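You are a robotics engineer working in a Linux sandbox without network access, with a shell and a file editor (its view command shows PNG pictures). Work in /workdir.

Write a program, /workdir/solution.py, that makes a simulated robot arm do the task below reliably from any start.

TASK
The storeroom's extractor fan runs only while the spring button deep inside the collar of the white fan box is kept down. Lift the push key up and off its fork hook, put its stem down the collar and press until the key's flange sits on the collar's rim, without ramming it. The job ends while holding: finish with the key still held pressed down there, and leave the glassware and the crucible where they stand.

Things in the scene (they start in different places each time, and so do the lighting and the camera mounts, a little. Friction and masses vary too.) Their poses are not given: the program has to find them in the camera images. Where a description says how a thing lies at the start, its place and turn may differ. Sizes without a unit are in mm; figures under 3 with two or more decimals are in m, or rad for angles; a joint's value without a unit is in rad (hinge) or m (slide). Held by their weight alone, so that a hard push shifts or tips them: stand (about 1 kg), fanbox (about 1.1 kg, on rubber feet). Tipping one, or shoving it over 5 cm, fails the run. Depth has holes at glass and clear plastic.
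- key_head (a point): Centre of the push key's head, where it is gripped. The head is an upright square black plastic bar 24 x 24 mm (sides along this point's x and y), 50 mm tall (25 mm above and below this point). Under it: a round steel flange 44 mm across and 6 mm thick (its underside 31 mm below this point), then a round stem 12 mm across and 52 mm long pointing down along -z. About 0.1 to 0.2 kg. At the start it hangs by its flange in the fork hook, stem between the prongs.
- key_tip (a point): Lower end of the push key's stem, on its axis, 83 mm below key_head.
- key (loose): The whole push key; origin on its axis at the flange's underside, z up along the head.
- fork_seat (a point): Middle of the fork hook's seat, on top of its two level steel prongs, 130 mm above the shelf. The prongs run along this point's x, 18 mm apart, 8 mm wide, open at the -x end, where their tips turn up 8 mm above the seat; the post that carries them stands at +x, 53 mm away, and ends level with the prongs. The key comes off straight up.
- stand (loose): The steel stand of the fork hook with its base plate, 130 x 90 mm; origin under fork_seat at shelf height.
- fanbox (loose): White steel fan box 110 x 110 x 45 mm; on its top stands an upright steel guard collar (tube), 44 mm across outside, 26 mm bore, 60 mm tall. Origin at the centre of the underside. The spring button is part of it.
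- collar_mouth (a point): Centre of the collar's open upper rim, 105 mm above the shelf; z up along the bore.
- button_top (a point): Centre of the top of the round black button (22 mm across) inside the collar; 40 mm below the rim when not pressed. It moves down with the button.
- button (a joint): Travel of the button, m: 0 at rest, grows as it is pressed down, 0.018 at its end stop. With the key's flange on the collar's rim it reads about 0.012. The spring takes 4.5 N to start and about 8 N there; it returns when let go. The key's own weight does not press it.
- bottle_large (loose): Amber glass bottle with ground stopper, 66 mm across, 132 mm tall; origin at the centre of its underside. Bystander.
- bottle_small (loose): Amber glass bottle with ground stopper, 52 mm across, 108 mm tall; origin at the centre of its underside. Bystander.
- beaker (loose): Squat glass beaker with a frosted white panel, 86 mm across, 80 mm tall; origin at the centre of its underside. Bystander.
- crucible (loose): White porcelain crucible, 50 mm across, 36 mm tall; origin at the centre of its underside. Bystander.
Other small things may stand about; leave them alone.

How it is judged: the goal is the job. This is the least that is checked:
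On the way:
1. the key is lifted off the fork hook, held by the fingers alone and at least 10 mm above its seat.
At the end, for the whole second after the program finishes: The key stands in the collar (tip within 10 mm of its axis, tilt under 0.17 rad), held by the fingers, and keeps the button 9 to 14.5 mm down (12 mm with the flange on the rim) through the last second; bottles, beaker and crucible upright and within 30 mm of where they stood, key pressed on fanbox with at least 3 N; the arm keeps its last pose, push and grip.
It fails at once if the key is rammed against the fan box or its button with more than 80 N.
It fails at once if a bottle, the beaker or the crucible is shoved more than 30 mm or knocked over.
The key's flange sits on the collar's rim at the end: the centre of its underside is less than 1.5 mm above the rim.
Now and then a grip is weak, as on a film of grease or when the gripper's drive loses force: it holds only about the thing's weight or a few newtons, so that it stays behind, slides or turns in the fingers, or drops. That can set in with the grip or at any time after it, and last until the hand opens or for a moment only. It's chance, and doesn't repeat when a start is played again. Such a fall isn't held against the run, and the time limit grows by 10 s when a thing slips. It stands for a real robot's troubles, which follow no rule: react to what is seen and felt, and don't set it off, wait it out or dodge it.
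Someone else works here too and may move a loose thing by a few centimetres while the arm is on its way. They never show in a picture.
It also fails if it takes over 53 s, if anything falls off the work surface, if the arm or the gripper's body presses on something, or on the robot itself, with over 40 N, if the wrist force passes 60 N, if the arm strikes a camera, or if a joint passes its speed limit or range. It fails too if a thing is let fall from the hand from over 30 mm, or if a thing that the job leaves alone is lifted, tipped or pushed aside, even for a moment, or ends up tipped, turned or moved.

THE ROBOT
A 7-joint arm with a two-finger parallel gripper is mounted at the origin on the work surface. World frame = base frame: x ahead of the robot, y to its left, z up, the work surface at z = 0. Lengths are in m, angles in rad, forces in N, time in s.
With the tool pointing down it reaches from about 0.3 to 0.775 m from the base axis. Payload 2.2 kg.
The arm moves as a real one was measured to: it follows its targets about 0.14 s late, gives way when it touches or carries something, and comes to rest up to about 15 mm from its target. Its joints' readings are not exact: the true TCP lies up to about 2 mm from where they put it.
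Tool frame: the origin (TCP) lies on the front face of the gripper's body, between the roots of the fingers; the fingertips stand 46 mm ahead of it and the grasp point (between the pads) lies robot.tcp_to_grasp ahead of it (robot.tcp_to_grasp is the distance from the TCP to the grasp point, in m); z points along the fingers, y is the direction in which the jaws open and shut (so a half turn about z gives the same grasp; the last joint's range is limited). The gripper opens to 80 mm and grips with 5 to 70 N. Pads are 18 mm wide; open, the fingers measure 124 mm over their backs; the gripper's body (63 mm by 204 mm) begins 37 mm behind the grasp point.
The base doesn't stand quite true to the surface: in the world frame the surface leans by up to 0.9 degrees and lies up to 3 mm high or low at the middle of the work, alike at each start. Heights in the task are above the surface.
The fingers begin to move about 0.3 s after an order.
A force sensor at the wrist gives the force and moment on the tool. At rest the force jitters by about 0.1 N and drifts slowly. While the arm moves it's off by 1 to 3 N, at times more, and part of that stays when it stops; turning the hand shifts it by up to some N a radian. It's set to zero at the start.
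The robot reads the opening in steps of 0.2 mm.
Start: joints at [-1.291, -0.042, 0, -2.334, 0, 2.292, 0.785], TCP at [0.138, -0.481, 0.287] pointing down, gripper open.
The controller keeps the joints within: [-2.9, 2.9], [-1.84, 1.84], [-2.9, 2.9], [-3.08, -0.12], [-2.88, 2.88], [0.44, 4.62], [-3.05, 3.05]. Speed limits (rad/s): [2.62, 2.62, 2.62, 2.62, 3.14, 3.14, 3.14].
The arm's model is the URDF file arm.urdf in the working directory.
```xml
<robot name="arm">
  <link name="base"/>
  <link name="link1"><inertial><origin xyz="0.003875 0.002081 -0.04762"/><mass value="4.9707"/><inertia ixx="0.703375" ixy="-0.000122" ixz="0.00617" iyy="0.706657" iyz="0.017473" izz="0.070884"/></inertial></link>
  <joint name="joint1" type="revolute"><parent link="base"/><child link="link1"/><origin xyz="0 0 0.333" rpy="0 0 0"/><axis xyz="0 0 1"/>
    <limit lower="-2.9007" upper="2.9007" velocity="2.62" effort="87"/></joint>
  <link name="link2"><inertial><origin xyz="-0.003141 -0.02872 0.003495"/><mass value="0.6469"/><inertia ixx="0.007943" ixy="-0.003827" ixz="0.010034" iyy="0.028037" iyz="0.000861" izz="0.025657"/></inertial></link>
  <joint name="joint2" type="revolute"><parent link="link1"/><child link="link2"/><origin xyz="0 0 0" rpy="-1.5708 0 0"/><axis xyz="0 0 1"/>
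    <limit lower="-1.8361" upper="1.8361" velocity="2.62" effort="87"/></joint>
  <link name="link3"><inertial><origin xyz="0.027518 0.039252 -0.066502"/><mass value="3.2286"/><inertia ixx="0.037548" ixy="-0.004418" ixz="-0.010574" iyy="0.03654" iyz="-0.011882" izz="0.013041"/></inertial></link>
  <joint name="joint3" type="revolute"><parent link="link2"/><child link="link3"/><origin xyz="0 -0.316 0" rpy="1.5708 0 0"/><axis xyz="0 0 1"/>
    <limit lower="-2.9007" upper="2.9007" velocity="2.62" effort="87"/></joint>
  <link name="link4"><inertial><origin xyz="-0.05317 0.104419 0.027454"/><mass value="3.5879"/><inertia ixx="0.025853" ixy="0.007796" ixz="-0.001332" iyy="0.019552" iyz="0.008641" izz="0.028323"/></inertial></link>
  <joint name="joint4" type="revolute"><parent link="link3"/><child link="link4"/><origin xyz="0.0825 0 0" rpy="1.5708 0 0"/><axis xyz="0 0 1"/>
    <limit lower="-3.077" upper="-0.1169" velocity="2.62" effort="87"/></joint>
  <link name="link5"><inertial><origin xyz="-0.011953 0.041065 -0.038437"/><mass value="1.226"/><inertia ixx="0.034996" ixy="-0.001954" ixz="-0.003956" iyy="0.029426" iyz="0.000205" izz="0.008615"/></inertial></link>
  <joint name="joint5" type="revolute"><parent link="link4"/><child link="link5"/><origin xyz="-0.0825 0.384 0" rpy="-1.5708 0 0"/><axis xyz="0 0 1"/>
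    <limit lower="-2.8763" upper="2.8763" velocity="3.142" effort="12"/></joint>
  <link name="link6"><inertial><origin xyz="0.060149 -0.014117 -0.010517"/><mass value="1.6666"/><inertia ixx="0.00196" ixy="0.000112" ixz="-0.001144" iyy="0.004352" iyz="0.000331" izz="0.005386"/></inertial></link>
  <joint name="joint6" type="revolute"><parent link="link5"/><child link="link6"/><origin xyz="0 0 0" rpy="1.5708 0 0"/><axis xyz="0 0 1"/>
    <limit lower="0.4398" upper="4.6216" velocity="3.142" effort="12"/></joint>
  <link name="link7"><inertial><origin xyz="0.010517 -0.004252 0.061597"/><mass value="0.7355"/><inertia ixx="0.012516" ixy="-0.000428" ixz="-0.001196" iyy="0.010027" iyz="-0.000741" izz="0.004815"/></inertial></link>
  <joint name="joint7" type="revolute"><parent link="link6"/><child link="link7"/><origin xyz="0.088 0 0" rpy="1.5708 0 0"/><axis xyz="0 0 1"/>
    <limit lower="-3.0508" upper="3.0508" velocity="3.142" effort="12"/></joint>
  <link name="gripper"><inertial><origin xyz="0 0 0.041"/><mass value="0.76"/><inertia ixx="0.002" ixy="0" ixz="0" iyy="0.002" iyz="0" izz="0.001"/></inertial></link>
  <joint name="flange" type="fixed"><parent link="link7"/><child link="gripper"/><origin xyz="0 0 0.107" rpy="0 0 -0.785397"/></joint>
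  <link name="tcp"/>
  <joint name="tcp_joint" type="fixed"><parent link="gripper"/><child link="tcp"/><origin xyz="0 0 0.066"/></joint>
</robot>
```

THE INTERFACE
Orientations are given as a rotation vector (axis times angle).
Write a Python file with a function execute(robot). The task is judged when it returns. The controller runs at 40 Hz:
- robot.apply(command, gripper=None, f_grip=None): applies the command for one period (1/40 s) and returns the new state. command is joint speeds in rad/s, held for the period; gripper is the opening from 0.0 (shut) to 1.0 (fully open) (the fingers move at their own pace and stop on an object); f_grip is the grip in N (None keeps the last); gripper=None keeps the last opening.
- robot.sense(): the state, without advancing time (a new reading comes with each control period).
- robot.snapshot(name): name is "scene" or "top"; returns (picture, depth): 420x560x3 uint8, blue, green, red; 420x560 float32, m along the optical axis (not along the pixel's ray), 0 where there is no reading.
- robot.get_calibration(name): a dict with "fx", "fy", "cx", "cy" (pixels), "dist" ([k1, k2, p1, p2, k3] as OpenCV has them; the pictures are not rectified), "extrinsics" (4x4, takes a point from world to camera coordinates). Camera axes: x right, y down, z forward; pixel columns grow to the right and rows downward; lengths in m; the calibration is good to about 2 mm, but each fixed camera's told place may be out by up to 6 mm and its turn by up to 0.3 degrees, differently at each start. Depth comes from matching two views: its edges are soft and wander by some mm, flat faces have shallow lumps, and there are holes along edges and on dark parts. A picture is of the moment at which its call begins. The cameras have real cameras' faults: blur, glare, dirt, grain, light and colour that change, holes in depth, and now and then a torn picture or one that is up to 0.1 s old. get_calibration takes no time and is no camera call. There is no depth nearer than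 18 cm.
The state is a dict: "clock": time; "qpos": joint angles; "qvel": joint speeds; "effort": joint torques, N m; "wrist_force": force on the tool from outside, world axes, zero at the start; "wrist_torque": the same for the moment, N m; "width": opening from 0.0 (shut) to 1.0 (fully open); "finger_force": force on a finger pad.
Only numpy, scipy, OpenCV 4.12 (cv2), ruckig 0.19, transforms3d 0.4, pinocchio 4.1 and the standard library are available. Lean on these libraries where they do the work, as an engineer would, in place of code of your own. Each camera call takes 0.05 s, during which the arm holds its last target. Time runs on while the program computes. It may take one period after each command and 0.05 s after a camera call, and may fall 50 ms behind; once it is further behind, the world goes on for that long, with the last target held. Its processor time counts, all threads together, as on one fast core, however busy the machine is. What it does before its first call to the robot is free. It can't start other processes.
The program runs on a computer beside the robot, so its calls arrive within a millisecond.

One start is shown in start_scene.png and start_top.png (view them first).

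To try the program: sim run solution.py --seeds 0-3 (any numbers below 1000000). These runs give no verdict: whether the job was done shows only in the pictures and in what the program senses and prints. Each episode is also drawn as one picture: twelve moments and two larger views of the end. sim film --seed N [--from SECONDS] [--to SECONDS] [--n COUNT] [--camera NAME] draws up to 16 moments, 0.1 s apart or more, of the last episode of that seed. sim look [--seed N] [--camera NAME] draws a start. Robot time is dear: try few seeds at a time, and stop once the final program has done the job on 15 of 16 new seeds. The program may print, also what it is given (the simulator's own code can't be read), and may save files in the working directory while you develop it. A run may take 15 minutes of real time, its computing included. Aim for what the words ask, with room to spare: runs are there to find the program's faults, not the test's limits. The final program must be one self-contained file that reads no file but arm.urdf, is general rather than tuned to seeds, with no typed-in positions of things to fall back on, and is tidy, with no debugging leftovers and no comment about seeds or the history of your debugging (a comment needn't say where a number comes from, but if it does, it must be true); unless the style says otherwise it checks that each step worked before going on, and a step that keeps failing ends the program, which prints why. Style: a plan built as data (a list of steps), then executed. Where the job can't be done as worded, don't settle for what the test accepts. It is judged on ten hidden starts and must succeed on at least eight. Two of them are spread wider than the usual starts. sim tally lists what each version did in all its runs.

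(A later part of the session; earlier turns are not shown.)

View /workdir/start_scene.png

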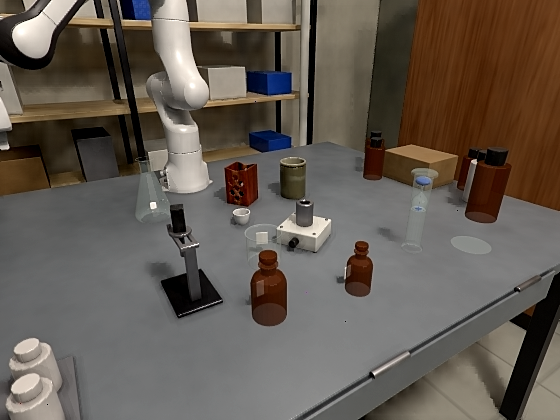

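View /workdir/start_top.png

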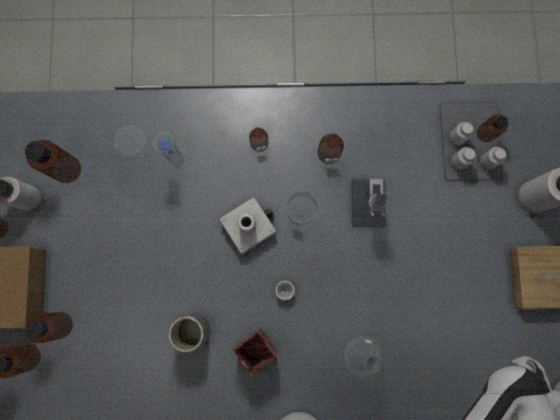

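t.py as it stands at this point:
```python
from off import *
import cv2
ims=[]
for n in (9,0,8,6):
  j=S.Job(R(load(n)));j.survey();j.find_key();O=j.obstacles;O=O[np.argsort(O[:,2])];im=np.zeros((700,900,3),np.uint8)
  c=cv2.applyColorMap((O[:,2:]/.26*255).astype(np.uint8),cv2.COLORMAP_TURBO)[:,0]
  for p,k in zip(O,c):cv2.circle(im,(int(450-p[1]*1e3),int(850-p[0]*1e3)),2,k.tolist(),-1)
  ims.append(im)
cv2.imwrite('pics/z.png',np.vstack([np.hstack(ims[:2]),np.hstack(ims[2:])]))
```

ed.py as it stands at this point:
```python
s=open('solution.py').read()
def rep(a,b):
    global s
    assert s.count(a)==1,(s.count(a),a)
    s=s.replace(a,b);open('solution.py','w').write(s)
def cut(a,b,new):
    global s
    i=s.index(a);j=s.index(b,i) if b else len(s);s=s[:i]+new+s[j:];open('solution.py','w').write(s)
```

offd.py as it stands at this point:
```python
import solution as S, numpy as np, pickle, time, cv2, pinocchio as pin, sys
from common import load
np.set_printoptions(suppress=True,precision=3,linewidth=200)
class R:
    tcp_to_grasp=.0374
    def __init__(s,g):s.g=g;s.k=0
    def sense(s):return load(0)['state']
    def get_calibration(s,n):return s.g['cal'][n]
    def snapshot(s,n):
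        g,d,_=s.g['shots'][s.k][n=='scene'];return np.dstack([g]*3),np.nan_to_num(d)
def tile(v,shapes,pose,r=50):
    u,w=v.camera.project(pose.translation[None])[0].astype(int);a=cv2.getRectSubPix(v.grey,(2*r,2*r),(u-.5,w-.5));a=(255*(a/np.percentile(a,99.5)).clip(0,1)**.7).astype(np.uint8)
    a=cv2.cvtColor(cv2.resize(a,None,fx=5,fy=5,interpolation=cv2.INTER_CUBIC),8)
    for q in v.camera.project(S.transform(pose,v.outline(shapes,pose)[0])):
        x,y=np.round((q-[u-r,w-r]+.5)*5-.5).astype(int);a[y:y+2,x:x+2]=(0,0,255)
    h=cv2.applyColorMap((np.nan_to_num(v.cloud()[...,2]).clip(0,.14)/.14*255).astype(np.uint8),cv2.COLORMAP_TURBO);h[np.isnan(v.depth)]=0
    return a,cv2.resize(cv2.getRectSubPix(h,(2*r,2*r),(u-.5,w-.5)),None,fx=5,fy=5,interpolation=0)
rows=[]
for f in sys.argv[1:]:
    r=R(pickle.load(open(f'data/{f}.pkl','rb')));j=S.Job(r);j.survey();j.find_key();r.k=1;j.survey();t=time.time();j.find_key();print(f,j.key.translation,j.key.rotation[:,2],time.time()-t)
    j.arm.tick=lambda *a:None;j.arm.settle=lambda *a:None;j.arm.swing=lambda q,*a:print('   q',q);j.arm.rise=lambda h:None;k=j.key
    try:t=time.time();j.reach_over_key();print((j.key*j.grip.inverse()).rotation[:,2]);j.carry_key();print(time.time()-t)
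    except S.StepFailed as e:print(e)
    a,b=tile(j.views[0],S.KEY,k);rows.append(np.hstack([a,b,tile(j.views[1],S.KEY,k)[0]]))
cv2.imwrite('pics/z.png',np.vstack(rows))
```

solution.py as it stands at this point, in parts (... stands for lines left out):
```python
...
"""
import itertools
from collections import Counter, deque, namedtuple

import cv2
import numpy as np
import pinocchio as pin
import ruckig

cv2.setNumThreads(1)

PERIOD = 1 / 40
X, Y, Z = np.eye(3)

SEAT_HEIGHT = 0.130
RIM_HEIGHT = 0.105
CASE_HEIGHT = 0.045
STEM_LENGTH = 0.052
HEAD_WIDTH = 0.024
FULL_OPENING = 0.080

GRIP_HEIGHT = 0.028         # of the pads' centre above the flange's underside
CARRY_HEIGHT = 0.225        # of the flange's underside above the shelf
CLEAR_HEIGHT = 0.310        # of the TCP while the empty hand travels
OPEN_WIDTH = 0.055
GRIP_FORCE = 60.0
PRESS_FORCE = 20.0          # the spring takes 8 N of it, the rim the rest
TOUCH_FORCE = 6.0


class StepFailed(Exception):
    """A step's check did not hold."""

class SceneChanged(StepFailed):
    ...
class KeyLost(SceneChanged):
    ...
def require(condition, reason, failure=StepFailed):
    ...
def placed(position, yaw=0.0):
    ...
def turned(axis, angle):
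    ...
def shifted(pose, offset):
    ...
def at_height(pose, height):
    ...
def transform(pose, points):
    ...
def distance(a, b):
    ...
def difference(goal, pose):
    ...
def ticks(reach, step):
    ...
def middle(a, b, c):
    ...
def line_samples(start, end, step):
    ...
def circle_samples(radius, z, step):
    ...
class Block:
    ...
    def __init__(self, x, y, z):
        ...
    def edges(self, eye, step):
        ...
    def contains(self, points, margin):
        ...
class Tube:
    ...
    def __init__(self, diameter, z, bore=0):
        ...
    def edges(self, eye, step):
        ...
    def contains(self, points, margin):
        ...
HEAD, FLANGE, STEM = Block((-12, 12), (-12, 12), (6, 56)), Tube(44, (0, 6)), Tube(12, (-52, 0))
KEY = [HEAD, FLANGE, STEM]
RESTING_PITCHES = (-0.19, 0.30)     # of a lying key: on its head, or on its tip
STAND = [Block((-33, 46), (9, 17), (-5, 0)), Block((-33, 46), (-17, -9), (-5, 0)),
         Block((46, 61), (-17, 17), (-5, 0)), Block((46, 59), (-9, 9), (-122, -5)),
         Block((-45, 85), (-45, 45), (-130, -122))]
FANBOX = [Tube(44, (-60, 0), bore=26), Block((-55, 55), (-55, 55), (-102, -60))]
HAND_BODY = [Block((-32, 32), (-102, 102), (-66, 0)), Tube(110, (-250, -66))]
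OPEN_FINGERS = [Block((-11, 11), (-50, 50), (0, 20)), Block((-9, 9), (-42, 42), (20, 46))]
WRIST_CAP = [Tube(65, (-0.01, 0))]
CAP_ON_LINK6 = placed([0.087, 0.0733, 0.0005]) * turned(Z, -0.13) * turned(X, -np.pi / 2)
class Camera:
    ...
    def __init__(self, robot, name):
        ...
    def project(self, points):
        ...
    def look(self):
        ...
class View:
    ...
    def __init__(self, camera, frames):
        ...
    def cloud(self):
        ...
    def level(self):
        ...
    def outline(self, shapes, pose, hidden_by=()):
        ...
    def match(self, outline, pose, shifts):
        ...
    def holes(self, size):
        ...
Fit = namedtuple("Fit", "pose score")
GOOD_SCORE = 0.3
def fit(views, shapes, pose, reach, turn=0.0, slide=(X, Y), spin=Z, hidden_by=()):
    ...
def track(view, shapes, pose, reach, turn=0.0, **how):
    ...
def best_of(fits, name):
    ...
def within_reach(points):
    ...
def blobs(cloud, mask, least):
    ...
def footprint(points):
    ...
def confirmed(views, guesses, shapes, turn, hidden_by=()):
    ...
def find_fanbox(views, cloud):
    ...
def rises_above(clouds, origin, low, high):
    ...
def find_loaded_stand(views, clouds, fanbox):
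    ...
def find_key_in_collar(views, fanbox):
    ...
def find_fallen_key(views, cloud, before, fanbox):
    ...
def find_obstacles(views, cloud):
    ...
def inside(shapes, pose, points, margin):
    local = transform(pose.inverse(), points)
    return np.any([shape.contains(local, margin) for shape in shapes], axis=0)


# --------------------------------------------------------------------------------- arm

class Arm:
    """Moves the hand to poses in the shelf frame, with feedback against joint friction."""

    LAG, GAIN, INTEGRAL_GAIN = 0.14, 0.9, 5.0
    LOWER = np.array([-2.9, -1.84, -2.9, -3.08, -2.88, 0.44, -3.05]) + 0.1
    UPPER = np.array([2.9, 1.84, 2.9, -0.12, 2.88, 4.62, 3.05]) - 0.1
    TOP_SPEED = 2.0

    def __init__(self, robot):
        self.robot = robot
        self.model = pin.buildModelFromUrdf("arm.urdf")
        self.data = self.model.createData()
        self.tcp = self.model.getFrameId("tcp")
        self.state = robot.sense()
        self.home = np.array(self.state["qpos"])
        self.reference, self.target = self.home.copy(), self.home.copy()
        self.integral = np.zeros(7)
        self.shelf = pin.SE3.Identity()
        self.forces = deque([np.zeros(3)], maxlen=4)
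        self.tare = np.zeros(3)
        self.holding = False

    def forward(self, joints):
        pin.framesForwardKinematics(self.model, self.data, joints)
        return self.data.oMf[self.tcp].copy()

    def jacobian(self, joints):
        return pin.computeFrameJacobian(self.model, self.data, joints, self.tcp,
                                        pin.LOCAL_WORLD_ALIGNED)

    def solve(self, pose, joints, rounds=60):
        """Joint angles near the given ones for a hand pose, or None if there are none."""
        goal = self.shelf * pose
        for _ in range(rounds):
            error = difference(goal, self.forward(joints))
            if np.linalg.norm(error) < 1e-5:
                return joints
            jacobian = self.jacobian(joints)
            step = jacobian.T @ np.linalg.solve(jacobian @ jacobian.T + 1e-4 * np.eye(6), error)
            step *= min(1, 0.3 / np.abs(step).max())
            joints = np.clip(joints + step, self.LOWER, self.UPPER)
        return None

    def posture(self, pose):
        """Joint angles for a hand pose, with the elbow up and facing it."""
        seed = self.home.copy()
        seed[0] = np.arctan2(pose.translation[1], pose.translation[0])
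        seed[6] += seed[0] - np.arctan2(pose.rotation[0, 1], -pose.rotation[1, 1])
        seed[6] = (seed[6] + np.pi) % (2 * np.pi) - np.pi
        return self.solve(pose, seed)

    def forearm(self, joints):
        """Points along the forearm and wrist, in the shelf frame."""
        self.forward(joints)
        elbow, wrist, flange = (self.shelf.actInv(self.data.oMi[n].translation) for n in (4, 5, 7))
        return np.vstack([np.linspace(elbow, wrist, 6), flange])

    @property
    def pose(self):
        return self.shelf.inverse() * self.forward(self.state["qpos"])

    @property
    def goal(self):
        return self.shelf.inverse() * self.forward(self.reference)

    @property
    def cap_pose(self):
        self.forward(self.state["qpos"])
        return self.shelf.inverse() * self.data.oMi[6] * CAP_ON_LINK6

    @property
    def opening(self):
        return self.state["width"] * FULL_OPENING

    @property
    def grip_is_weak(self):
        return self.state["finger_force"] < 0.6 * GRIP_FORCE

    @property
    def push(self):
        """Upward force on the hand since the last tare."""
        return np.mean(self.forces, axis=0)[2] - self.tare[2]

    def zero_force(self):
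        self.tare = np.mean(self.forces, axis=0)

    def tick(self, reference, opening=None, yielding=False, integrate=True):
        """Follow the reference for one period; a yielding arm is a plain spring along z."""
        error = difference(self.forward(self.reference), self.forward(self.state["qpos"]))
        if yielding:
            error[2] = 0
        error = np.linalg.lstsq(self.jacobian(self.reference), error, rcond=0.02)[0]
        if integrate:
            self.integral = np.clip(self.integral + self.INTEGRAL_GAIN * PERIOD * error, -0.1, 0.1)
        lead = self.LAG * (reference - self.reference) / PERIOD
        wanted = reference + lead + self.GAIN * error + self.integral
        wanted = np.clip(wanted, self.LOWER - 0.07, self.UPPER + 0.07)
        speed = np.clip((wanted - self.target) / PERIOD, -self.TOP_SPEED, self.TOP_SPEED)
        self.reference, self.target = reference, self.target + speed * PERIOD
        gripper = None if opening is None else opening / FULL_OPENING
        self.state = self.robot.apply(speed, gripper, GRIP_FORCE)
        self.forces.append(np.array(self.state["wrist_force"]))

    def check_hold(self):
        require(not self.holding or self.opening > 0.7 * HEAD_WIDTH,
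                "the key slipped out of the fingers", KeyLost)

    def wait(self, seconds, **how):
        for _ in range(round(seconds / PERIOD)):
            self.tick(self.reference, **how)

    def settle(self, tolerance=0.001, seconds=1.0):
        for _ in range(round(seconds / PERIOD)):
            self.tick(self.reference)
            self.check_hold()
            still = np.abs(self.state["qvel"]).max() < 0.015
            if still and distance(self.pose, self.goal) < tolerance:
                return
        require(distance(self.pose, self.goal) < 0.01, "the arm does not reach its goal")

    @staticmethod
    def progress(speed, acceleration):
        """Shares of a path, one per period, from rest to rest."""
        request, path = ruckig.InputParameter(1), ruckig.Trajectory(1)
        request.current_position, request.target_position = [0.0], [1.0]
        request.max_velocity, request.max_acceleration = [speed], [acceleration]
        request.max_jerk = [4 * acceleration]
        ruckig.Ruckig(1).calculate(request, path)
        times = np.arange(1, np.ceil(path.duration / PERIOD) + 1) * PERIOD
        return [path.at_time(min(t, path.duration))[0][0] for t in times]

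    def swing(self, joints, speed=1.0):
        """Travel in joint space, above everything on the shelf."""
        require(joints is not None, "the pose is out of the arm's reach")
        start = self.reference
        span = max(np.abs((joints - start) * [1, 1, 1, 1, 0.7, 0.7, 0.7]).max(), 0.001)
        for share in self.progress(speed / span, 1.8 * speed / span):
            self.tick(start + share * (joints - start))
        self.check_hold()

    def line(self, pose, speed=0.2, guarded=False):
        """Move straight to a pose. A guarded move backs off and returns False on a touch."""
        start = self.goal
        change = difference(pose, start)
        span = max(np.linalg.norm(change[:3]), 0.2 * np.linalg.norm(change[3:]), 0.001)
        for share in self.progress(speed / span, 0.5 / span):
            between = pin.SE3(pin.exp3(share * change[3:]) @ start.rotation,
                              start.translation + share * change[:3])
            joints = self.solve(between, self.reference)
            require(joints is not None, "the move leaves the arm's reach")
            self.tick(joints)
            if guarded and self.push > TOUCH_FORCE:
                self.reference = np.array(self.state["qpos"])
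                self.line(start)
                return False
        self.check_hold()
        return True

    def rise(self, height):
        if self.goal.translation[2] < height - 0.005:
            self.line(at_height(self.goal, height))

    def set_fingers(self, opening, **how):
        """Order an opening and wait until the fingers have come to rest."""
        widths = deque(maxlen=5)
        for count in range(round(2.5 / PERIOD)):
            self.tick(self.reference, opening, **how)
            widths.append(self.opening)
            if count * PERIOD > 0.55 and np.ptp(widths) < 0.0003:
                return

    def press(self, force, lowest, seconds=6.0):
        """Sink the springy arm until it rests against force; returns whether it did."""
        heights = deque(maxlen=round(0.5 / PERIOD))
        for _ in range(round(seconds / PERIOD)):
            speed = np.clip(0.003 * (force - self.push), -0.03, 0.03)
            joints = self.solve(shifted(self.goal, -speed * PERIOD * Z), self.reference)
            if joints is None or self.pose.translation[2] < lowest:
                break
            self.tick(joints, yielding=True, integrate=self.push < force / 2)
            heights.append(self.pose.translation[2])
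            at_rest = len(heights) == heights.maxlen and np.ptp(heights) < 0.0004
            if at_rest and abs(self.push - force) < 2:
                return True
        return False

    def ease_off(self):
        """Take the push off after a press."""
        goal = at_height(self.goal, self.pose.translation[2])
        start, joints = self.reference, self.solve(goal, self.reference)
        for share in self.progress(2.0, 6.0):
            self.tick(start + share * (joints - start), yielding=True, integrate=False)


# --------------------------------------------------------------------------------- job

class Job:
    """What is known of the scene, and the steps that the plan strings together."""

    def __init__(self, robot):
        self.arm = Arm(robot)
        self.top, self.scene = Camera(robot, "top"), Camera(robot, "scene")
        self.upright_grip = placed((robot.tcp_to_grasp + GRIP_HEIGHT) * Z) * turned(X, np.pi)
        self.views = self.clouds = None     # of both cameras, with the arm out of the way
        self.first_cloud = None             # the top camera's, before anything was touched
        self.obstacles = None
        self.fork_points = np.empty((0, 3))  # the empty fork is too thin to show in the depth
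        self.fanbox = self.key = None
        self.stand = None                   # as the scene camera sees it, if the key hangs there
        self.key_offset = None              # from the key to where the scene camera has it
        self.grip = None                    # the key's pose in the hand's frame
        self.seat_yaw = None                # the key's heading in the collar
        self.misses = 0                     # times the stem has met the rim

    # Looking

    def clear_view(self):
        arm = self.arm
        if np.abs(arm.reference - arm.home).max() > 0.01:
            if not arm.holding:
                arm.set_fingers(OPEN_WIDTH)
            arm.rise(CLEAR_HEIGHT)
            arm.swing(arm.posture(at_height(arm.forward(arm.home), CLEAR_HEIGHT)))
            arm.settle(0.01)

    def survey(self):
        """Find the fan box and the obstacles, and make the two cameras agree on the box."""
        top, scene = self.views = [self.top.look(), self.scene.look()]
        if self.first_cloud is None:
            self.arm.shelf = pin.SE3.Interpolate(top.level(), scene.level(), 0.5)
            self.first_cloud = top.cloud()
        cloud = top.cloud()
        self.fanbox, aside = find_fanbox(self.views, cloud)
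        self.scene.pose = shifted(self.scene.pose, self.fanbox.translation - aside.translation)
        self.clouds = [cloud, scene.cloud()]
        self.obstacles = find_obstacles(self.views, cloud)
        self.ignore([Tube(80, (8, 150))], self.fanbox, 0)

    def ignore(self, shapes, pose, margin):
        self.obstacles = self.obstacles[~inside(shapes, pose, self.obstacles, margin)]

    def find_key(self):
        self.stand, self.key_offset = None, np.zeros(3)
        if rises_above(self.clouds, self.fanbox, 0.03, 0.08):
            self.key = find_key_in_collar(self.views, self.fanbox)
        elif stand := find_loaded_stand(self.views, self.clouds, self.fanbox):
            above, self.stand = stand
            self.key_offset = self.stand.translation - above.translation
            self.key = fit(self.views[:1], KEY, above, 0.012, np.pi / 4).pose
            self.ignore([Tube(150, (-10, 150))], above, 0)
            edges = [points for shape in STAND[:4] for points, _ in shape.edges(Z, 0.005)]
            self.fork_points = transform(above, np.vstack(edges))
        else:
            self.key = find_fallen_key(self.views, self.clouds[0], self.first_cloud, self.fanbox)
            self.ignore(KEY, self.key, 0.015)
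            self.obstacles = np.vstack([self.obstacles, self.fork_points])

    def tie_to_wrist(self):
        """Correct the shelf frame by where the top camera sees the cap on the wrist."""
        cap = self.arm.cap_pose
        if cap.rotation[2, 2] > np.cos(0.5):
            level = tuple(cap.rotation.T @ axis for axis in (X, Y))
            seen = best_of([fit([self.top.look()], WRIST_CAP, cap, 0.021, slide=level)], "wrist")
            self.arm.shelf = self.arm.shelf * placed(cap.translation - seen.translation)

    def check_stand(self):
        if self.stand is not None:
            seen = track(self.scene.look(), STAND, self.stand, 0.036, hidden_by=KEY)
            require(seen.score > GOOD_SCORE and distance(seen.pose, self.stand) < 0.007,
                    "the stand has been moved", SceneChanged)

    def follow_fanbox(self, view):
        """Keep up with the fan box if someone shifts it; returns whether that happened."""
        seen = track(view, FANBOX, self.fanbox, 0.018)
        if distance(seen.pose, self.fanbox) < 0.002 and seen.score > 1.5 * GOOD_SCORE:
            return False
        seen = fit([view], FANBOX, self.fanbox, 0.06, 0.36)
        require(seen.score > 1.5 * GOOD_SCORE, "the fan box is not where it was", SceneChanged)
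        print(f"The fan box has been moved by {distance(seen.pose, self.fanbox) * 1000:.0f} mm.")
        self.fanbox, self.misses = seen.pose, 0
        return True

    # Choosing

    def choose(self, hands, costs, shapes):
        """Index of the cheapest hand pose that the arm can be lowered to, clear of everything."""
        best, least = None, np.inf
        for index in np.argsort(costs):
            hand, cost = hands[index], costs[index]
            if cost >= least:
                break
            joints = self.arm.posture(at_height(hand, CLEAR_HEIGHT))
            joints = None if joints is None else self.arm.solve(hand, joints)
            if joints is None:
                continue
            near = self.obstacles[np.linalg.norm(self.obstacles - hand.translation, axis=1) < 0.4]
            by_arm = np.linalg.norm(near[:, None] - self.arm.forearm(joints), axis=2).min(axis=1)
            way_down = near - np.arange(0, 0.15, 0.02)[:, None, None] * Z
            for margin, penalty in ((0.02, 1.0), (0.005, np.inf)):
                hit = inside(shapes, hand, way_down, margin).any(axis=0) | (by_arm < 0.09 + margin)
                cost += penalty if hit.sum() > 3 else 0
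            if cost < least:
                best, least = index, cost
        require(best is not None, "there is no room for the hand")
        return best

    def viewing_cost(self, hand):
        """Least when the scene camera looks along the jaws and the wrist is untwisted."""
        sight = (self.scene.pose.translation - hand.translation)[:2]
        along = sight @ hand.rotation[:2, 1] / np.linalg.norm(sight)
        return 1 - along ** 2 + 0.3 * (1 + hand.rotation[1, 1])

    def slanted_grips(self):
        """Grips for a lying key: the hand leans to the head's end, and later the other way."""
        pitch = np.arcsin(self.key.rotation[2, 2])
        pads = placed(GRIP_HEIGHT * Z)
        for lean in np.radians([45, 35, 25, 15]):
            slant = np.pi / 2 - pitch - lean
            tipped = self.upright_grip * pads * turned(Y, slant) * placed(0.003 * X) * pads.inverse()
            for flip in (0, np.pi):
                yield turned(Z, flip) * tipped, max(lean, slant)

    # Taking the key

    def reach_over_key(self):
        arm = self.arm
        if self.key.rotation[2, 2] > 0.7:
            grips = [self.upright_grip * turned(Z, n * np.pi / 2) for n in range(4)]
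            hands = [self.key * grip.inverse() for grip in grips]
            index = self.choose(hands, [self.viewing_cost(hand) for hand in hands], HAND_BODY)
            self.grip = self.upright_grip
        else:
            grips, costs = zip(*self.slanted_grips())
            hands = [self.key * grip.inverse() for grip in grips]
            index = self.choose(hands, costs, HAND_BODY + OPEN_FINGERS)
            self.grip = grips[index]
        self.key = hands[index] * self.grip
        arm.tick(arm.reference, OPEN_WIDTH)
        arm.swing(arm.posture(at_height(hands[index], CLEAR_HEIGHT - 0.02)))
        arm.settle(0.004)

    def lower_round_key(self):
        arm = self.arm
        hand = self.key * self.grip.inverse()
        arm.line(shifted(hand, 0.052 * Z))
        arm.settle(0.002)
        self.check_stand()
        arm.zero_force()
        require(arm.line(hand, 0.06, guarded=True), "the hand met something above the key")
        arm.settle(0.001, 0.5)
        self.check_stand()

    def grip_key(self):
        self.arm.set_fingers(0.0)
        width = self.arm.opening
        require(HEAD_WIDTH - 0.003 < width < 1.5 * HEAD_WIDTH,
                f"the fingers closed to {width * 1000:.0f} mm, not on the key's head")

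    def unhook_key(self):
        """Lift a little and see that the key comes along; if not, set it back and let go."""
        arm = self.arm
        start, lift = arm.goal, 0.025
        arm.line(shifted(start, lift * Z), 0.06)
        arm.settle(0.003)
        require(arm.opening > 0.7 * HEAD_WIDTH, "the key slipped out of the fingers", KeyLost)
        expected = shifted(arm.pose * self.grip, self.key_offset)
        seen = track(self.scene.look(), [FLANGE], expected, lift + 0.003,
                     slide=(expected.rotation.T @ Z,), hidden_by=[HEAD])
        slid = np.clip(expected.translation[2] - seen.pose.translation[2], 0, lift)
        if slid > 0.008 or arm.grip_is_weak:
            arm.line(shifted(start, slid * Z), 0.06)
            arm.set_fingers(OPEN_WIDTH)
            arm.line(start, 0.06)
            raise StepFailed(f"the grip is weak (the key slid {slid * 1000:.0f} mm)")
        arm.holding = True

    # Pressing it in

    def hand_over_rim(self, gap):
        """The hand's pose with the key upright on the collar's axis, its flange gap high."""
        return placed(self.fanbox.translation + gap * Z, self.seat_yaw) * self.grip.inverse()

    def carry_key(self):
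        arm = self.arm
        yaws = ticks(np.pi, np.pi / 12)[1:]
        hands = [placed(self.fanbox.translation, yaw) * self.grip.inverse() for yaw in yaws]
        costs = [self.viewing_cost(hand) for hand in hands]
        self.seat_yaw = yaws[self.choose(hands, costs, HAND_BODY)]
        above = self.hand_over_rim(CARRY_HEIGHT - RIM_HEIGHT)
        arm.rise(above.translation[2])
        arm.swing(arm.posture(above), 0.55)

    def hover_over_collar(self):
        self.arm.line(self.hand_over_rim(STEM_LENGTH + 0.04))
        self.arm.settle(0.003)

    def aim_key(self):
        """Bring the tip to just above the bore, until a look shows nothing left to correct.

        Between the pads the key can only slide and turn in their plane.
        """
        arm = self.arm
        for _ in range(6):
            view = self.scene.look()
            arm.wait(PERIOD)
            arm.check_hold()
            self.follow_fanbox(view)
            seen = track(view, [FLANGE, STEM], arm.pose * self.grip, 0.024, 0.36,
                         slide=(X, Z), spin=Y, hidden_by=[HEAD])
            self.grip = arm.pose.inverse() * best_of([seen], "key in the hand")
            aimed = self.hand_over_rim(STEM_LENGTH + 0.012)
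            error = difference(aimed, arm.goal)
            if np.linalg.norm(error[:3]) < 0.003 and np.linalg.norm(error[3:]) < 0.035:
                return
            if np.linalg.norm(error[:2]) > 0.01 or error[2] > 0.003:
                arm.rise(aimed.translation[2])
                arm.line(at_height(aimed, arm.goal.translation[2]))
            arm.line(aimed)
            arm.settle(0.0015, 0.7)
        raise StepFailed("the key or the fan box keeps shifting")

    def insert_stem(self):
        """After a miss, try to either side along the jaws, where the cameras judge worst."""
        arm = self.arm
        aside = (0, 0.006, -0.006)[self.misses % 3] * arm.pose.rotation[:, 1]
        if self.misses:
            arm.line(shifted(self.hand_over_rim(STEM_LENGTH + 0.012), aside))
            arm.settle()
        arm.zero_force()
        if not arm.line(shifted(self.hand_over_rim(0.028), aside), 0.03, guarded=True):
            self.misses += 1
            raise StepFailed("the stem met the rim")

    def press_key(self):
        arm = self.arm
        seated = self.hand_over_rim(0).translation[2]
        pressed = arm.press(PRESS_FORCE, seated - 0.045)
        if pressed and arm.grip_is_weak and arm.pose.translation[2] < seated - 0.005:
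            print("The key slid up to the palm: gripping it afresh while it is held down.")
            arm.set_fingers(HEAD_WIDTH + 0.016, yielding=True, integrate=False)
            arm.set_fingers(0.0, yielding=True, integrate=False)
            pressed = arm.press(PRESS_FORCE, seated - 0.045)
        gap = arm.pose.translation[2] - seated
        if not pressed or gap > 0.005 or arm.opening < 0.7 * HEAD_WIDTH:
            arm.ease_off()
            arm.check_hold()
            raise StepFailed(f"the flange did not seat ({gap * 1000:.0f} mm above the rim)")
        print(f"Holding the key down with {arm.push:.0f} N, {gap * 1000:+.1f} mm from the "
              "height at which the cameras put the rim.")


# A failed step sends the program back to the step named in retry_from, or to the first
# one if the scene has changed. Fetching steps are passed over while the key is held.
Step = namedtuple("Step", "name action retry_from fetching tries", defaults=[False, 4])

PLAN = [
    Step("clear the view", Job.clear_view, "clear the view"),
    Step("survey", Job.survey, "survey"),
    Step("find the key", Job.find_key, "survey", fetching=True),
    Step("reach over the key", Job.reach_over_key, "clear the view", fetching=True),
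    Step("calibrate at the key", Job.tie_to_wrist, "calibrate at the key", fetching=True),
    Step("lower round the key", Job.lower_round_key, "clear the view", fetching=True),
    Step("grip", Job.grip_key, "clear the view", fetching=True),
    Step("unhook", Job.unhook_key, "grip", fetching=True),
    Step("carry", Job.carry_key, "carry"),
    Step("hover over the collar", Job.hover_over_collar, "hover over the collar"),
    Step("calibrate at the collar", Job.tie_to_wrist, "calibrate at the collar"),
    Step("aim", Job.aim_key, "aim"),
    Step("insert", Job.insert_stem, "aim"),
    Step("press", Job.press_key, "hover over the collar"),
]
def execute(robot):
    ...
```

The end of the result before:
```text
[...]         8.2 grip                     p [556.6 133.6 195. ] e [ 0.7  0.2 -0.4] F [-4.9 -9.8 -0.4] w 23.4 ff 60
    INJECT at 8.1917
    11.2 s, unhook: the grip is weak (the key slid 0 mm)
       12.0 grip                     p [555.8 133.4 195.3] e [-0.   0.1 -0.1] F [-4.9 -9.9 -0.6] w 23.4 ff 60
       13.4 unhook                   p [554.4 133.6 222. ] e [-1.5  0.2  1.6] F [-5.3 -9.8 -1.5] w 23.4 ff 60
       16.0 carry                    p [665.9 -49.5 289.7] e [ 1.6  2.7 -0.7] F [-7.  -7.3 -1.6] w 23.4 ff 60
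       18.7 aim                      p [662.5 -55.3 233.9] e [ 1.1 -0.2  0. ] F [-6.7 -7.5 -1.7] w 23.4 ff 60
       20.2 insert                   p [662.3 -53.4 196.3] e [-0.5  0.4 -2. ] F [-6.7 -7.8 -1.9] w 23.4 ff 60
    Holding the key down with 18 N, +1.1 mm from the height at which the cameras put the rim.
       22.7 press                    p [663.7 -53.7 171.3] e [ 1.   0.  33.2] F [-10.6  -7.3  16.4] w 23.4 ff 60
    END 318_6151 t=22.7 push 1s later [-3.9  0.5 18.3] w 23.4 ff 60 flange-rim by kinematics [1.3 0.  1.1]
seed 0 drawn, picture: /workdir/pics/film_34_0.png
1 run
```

```bash
cd /workdir; cp data/r_169_6188.pkl data/drop6.pkl; cp data/r_349_6123.pkl data/drop7.pkl; sed -i 's/r=50/r=80/; s/fx=5,fy=5/fx=3.5,fy=3.5/g; s/+.5)\*5-/+.5)*3.5-/' offd.py; OMP_NUM_THREADS=1 python3 offd.py drop6 drop7 drop5
```

View /workdir/pics/z.png

```text
drop6 [0.718 0.011 0.022] [ 0.898 -0.397 -0.189] 1.699174165725708
there is no room for the hand
drop7 [0.648 0.017 0.022] [ 0.501  0.845 -0.189] 1.3291606903076172
there is no room for the hand
drop5 [0.69  0.131 0.022] [-0.605  0.774 -0.189] 0.881603479385376
there is no room for the hand
```

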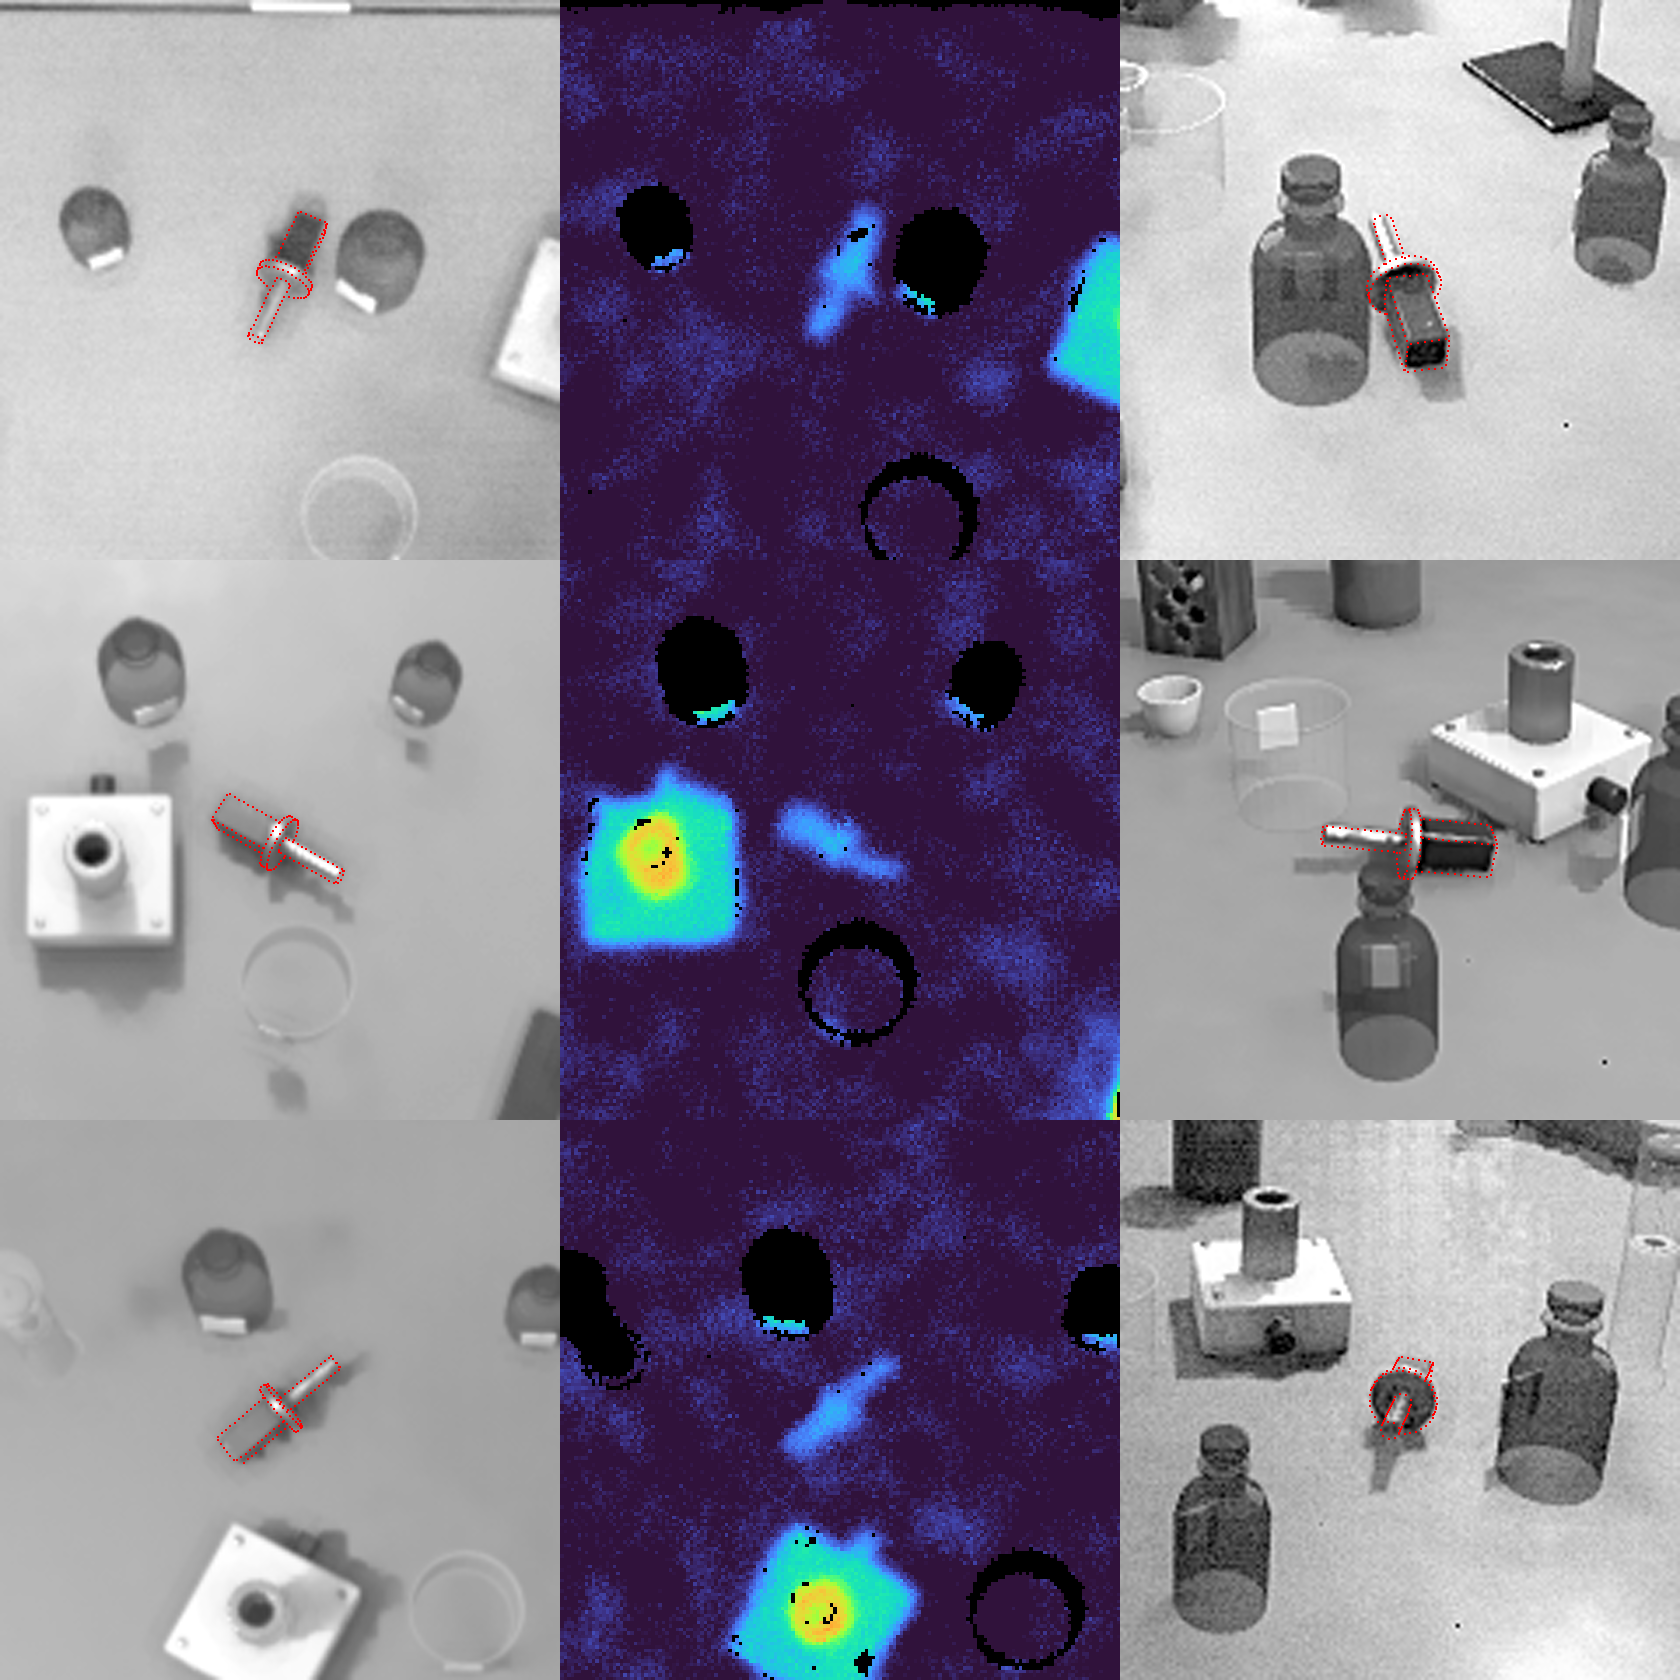

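```bash
cd /workdir; cat > t.py <<'E'
import sys;sys.argv=['x','drop6']
exec(open('offd.py').read().split('rows=[]')[0])
from solution import *
for f in('drop5','drop7','drop6'):
    r=R(pickle.load(open(f'data/{f}.pkl','rb')));j=S.Job(r);j.survey();j.find_key();r.k=1;j.survey();j.find_key();pads=placed(GRIP_HEIGHT*Z);print(f)
    for lean in(60,45,30,15,0,-15,-30):
        slant=np.pi/2+.19-np.radians(lean);g=j.upright_grip*pads*turned(Y,slant)*placed(.003*X)*pads.inverse()
        h=j.key*g.inverse();near=j.obstacles;w=near-np.arange(0,.15,.02)[:,None,None]*Z
        ok=[]
        for fl in(0,np.pi):
            hh=h*turned(Z,fl);q=j.arm.posture(at_height(hh,.31));q=None if q is None else j.arm.solve(hh,q);ok.append(q is not None and int((np.linalg.norm(near[:,None]-j.arm.forearm(q),axis=2).min(1)<.095).sum()))
        print(lean,h.rotation[:,2],h.act(.0374*Z),ok,[int(inside([s],h,w,.005).any(0).sum()) for s in HAND_BODY+OPEN_FINGERS])
E
python3 t.py
```

```text
drop5
60 [ 0.533 -0.682 -0.5  ] [0.673 0.154 0.02 ] [0, False] [385, 0, 0, 0]
45 [ 0.435 -0.557 -0.707] [0.673 0.154 0.02 ] [0, False] [228, 0, 0, 0]
30 [ 0.308 -0.394 -0.866] [0.673 0.154 0.02 ] [0, 0] [57, 0, 0, 0]
15 [ 0.159 -0.204 -0.966] [0.673 0.154 0.02 ] [0, 0] [74, 0, 0, 0]
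0 [-0. -0. -1.] [0.673 0.154 0.02 ] [0, 0] [253, 0, 0, 0]
-15 [-0.159  0.204 -0.966] [0.673 0.154 0.02 ] [0, 0] [694, 0, 0, 0]
-30 [-0.308  0.394 -0.866] [0.673 0.154 0.02 ] [0, 0] [1196, 0, 0, 0]
drop7
60 [-0.441 -0.745 -0.5  ] [0.662 0.041 0.02 ] [False, False] [1013, 1131, 7, 0]
45 [-0.36  -0.608 -0.707] [0.662 0.041 0.02 ] [603, False] [685, 462, 0, 0]
30 [-0.255 -0.43  -0.866] [0.662 0.041 0.02 ] [128, False] [397, 0, 0, 0]
15 [-0.132 -0.223 -0.966] [0.662 0.041 0.02 ] [0, False] [74, 0, 0, 0]
0 [-0.  0. -1.] [0.662 0.041 0.02 ] [0, 0] [0, 0, 0, 0]
-15 [ 0.132  0.223 -0.966] [0.662 0.041 0.02 ] [0, 0] [0, 0, 0, 0]
-30 [ 0.255  0.43  -0.866] [0.662 0.041 0.02 ] [0, 0] [201, 0, 0, 0]
drop6
60 [-0.792  0.35  -0.5  ] [ 0.743 -0.001  0.02 ] [False, False] [1075, 0, 425, 295]
45 [-0.647  0.286 -0.707] [ 0.743 -0.001  0.02 ] [False, False] [1387, 0, 421, 271]
30 [-0.457  0.202 -0.866] [ 0.743 -0.001  0.02 ] [False, False] [1607, 2, 440, 261]
15 [-0.237  0.105 -0.966] [ 0.743 -0.001  0.02 ] [False, False] [1764, 57, 414, 242]
0 [ 0.  0. -1.] [ 0.743 -0.001  0.02 ] [0, 0] [1584, 95, 357, 221]
-15 [ 0.237 -0.105 -0.966] [ 0.743 -0.001  0.02 ] [0, 0] [1349, 30, 301, 242]
-30 [ 0.457 -0.202 -0.866] [ 0.743 -0.001  0.02 ] [109, 109] [863, 0, 236, 218]
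```

```bash
cd /workdir; python3 - <<'E'
from ed import *
cut("    def slanted_grips","    # Taking the key",'''    def slanted_grip(self, lean, flip):
        """Grip on the lying key, the hand leaning from upright towards the head's end."""
        slant = np.arccos(self.key.rotation[2, 2]) - lean
        pads = placed(GRIP_HEIGHT * Z)
        off_the_shelf = placed(0.003 * X)
        tipped = self.upright_grip * pads * turned(Y, slant) * off_the_shelf * pads.inverse()
        return turned(Z, flip) * tipped

''')
cut("            grips, costs = zip","            self.grip = grips[index]",'''            leans = np.radians([50, 40, 0, 10, -10, 20, 30, -20])
            grips = [self.slanted_grip(lean, flip) for lean in leans for flip in (0, np.pi)]
            hands = [self.key * grip.inverse() for grip in grips]
            costs = [0.1 * (n // 2) + 0.05 * hand.rotation[1, 1] for n, hand in enumerate(hands)]
            index = self.choose(hands, costs, HAND_BODY + OPEN_FINGERS)
''')
rep('''        arm.tick(arm.reference, OPEN_WIDTH)
''','''        arm.tick(arm.reference, OPEN_WIDTH)
        arm.rise(CLEAR_HEIGHT - 0.03)
''')
rep('''    # Pressing it in
''','''    def check_slant(self):
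        """A key picked up crosswise cannot be put in: lay it in the open to take it anew."""
        arm = self.arm
        if -self.grip.rotation[2, 2] > np.cos(MAX_SLANT):
            return
        shelf = self.clouds[0][::12, ::12].reshape(-1, 3)
        radius = np.hypot(shelf[:, 0], shelf[:, 1])
        spots = shelf[(np.abs(shelf[:, 2]) < 0.005) & (np.abs(radius - 0.55) < 0.1)
                      & (np.abs(shelf[:, 1]) < shelf[:, 0]), :2]
        room = cKDTree(self.obstacles[:, :2]).query(spots)[0]
        spot = spots[room.argmax()]
        turn = np.arctan2(-spot[1], -spot[0]) - np.arctan2(*self.key.rotation[1::-1, 2])
        key = placed([*spot, FLANGE.radius + 0.002], turn) * pin.SE3(self.key.rotation, np.zeros(3))
        hand = key * self.grip.inverse()
        self.choose([hand], [0], HAND_BODY + OPEN_FINGERS)
        arm.rise(CLEAR_HEIGHT - 0.03)
        arm.swing(arm.posture(at_height(hand, CLEAR_HEIGHT - 0.03)), 0.8)
        arm.line(hand, 0.25)
        arm.settle(0.002, 0.3)
        arm.holding = False
        arm.set_fingers(OPEN_WIDTH)
        self.key = at_height(key, FLANGE.radius)
        raise StepFailed("the key lay too hemmed in for a good grip and has been moved to the open")

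    # Pressing it in
''')
rep("import ruckig\n","import ruckig\nfrom scipy.spatial import cKDTree\n")
rep("GRIP_FORCE = 60.0\n","MAX_SLANT = 1.15            # between fingers and key, for the hand to clear the fan box\nGRIP_FORCE = 60.0\n")
rep('''    Step("carry",''','''    Step("check the slant", Job.check_slant, "reach over the key"),
    Step("carry",''')
rep('''Job.reach_over_key, "clear the view", fetching=True)''','''Job.reach_over_key, "clear the view", fetching=True, tries=2)''')
rep("arm.line(shifted(hand, 0.052 * Z))","arm.line(shifted(hand, 0.052 * Z), 0.3)")
E
OMP_NUM_THREADS=1 python3 offd.py drop6 drop7 drop5
F='calibrate at|hover over| fit |  box'
t(){ (cat solution.py wrap.py x_drop.py; echo "$1") > dev.py; sim run dev.py --seeds $2 | grep -v -E "$F" | cut -c1-170; }
t "WHEN='carry';DELAY=1.5;MODE='drop'" 7;t "WHEN='carry';DELAY=1.1;MODE='drop'" 1
```

```text
drop6 [0.718 0.011 0.022] [ 0.898 -0.397 -0.189] 1.63224458694458
there is no room for the hand
drop7 [0.648 0.017 0.022] [ 0.501  0.845 -0.189] 1.2810990810394287
   q [ 0.059  0.415 -0.002 -1.679  0.01   2.091 -0.198]
[-0.  0. -1.]
there is no room for the hand
drop5 [0.69  0.131 0.022] [-0.605  0.774 -0.189] 1.340252161026001
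there is no room for the hand
seed 7: ran (23.17 s, 3.9 s of it while the program computed)
  peaks (forces smoothed over 0.04 s; joint_speed as a share of its limit): {'wrist_N': 3.04, 'joint_speed': 0.46}
  printed:
        0.0 clear the view           p [ 138.1 -480.6  287.1] e [0. 0. 0.] F [0. 0. 0.] w 80.0 ff 0
        0.7 survey                   p [ 137.1 -478.5  283.7] e [0. 0. 0.] F [0.  0.1 0.1] w 80.0 ff 0
        1.1 find the key             p [ 137.1 -478.5  283.7] e [0. 0. 0.] F [-0.2 -0.  -0.1] w 80.0 ff 0
        3.4 reach over the key       p [ 433.6 -195.9  290.5] e [-1.3 -0.9  0.5] F [-3.9 -0.5  0.4] w 54.9 ff 0
        6.9 lower round the key      p [ 435.9 -195.5  193.9] e [ 1.  -0.5 -1.5] F [-3.8 -0.7  0.3] w 54.9 ff 0
        7.7 grip                     p [ 435.6 -195.3  194.8] e [ 0.7 -0.3 -0.6] F [-3.5 -0.3 -0.2] w 23.4 ff 60
        9.1 unhook                   p [ 434.1 -194.4  221.8] e [-0.7  0.6  1.4] F [-3.7 -0.2 -1.8] w 23.4 ff 60
        9.1 check the slant          p [ 434.1 -194.4  221.8] e [-0.7  0.6  1.4] F [-3.7 -0.2 -1.8] w 23.4 ff 60
    INJECT at 10.6417
    12.2 s, carry: the key slipped out of the fingers
       16.3 clear the view           p [ 143.8 -476.5  310.5] e [5.7 4.  0.5] F [-0.1 -0.3 -0.4] w 54.9 ff 0
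       17.0 survey                   p [ 143.8 -476.5  310.5] e [5.7 4.  0.5] F [ 0.2 -0.   0. ] w 54.9 ff 0
       17.5 find the key             p [ 143.8 -476.5  310.5] e [5.7 4.  0.5] F [ 0.2 -0.1 -0.3] w 54.9 ff 0
    17.9 s, reach over the key: there is no room for the hand
       18.7 clear the view           p [ 138.8 -478.3  310.9] e [0.7 2.3 0.9] F [ 0.2  0.1 -0.2] w 54.9 ff 0
       19.3 survey                   p [ 138.8 -478.3  310.9] e [0.7 2.3 0.9] F [ 0.1 -0.2 -0.2] w 54.9 ff 0
       20.1 find the key             p [ 138.8 -478.3  310.9] e [0.7 2.3 0.9] F [ 0.  -0.  -0.1] w 54.9 ff 0
    20.4 s, reach over the key: there is no room for the hand
    Stopping: 'reach over the key' failed 2 times.
    END 349_6123 t=20.4 push 1s later [ 3.7  0.2 -0.3] w 54.9 ff 0 flange-rim by kinematics [-484.5 -635.   140.2]
seed 7 drawn, picture: /workdir/pics/film_35_7.png
1 run
seed 1: ran (24.42 s, 5.08 s of it while the program computed)
  peaks (forces smoothed over 0.04 s; joint_speed as a share of its limit): {'wrist_N': 3.39, 'joint_speed': 0.39}
  printed:
        0.1 clear the view           p [ 138.1 -480.6  287.1] e [0. 0. 0.] F [ 0.1 -0.1  0. ] w 80.0 ff 0
        1.1 survey                   p [ 137.2 -477.3  285.4] e [0. 0. 0.] F [ 0.1  0.1 -0. ] w 80.0 ff 0
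        2.6 find the key             p [ 137.2 -477.3  285.4] e [0. 0. 0.] F [-0.  -0.1 -0.2] w 80.0 ff 0
        5.0 reach over the key       p [528.3 -97.5 290. ] e [-0.6 -1.5 -0. ] F [0.2 6.  0.1] w 54.9 ff 0
        8.5 lower round the key      p [529.8 -96.3 193.8] e [ 0.9 -0.3 -1.6] F [0.4 6.2 0.2] w 54.9 ff 0
        9.3 grip                     p [530.1 -96.3 195.1] e [ 1.2 -0.3 -0.3] F [ 0.3  6.1 -0.6] w 24.4 ff 57
       10.5 unhook                   p [526.3 -94.9 220.7] e [-2.6  1.1  0.3] F [ 0.5  6.2 -1.8] w 24.4 ff 57
       10.5 check the slant          p [526.3 -94.9 220.7] e [-2.6  1.1  0.3] F [ 0.5  6.2 -1.8] w 24.4 ff 57
    INJECT at 11.625
    13.5 s, carry: the key slipped out of the fingers
       17.8 clear the view           p [ 143.5 -476.9  310.8] e [5.4 3.6 0.8] F [ 0.   0.3 -0.2] w 54.9 ff 0
       18.4 survey                   p [ 143.5 -476.9  310.8] e [5.4 3.6 0.8] F [0.2 0.1 0.1] w 54.9 ff 0
       18.9 find the key             p [ 143.5 -476.9  310.8] e [5.4 3.6 0.8] F [ 0.2  0.1 -0.2] w 54.9 ff 0
    19.2 s, reach over the key: there is no room for the hand
       20.0 clear the view           p [ 138.9 -478.3  310.8] e [0.8 2.2 0.8] F [-0.2  0.  -0. ] w 54.9 ff 0
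       20.5 survey                   p [ 138.9 -478.3  310.8] e [0.8 2.2 0.8] F [-0.   0.1 -0.1] w 54.9 ff 0
       21.3 find the key             p [ 138.9 -478.3  310.8] e [0.8 2.2 0.8] F [-0.  -0.2  0. ] w 54.9 ff 0
    21.8 s, reach over the key: there is no room for the hand
    Stopping: 'reach over the key' failed 2 times.
    END 557_6105 t=21.8 push 1s later [-0.4 -6.5  0.1] w 54.9 ff 0 flange-rim by kinematics [-393.8 -723.4  140.4]
seed 1 drawn, picture: /workdir/pics/film_36_1.png
1 run
```

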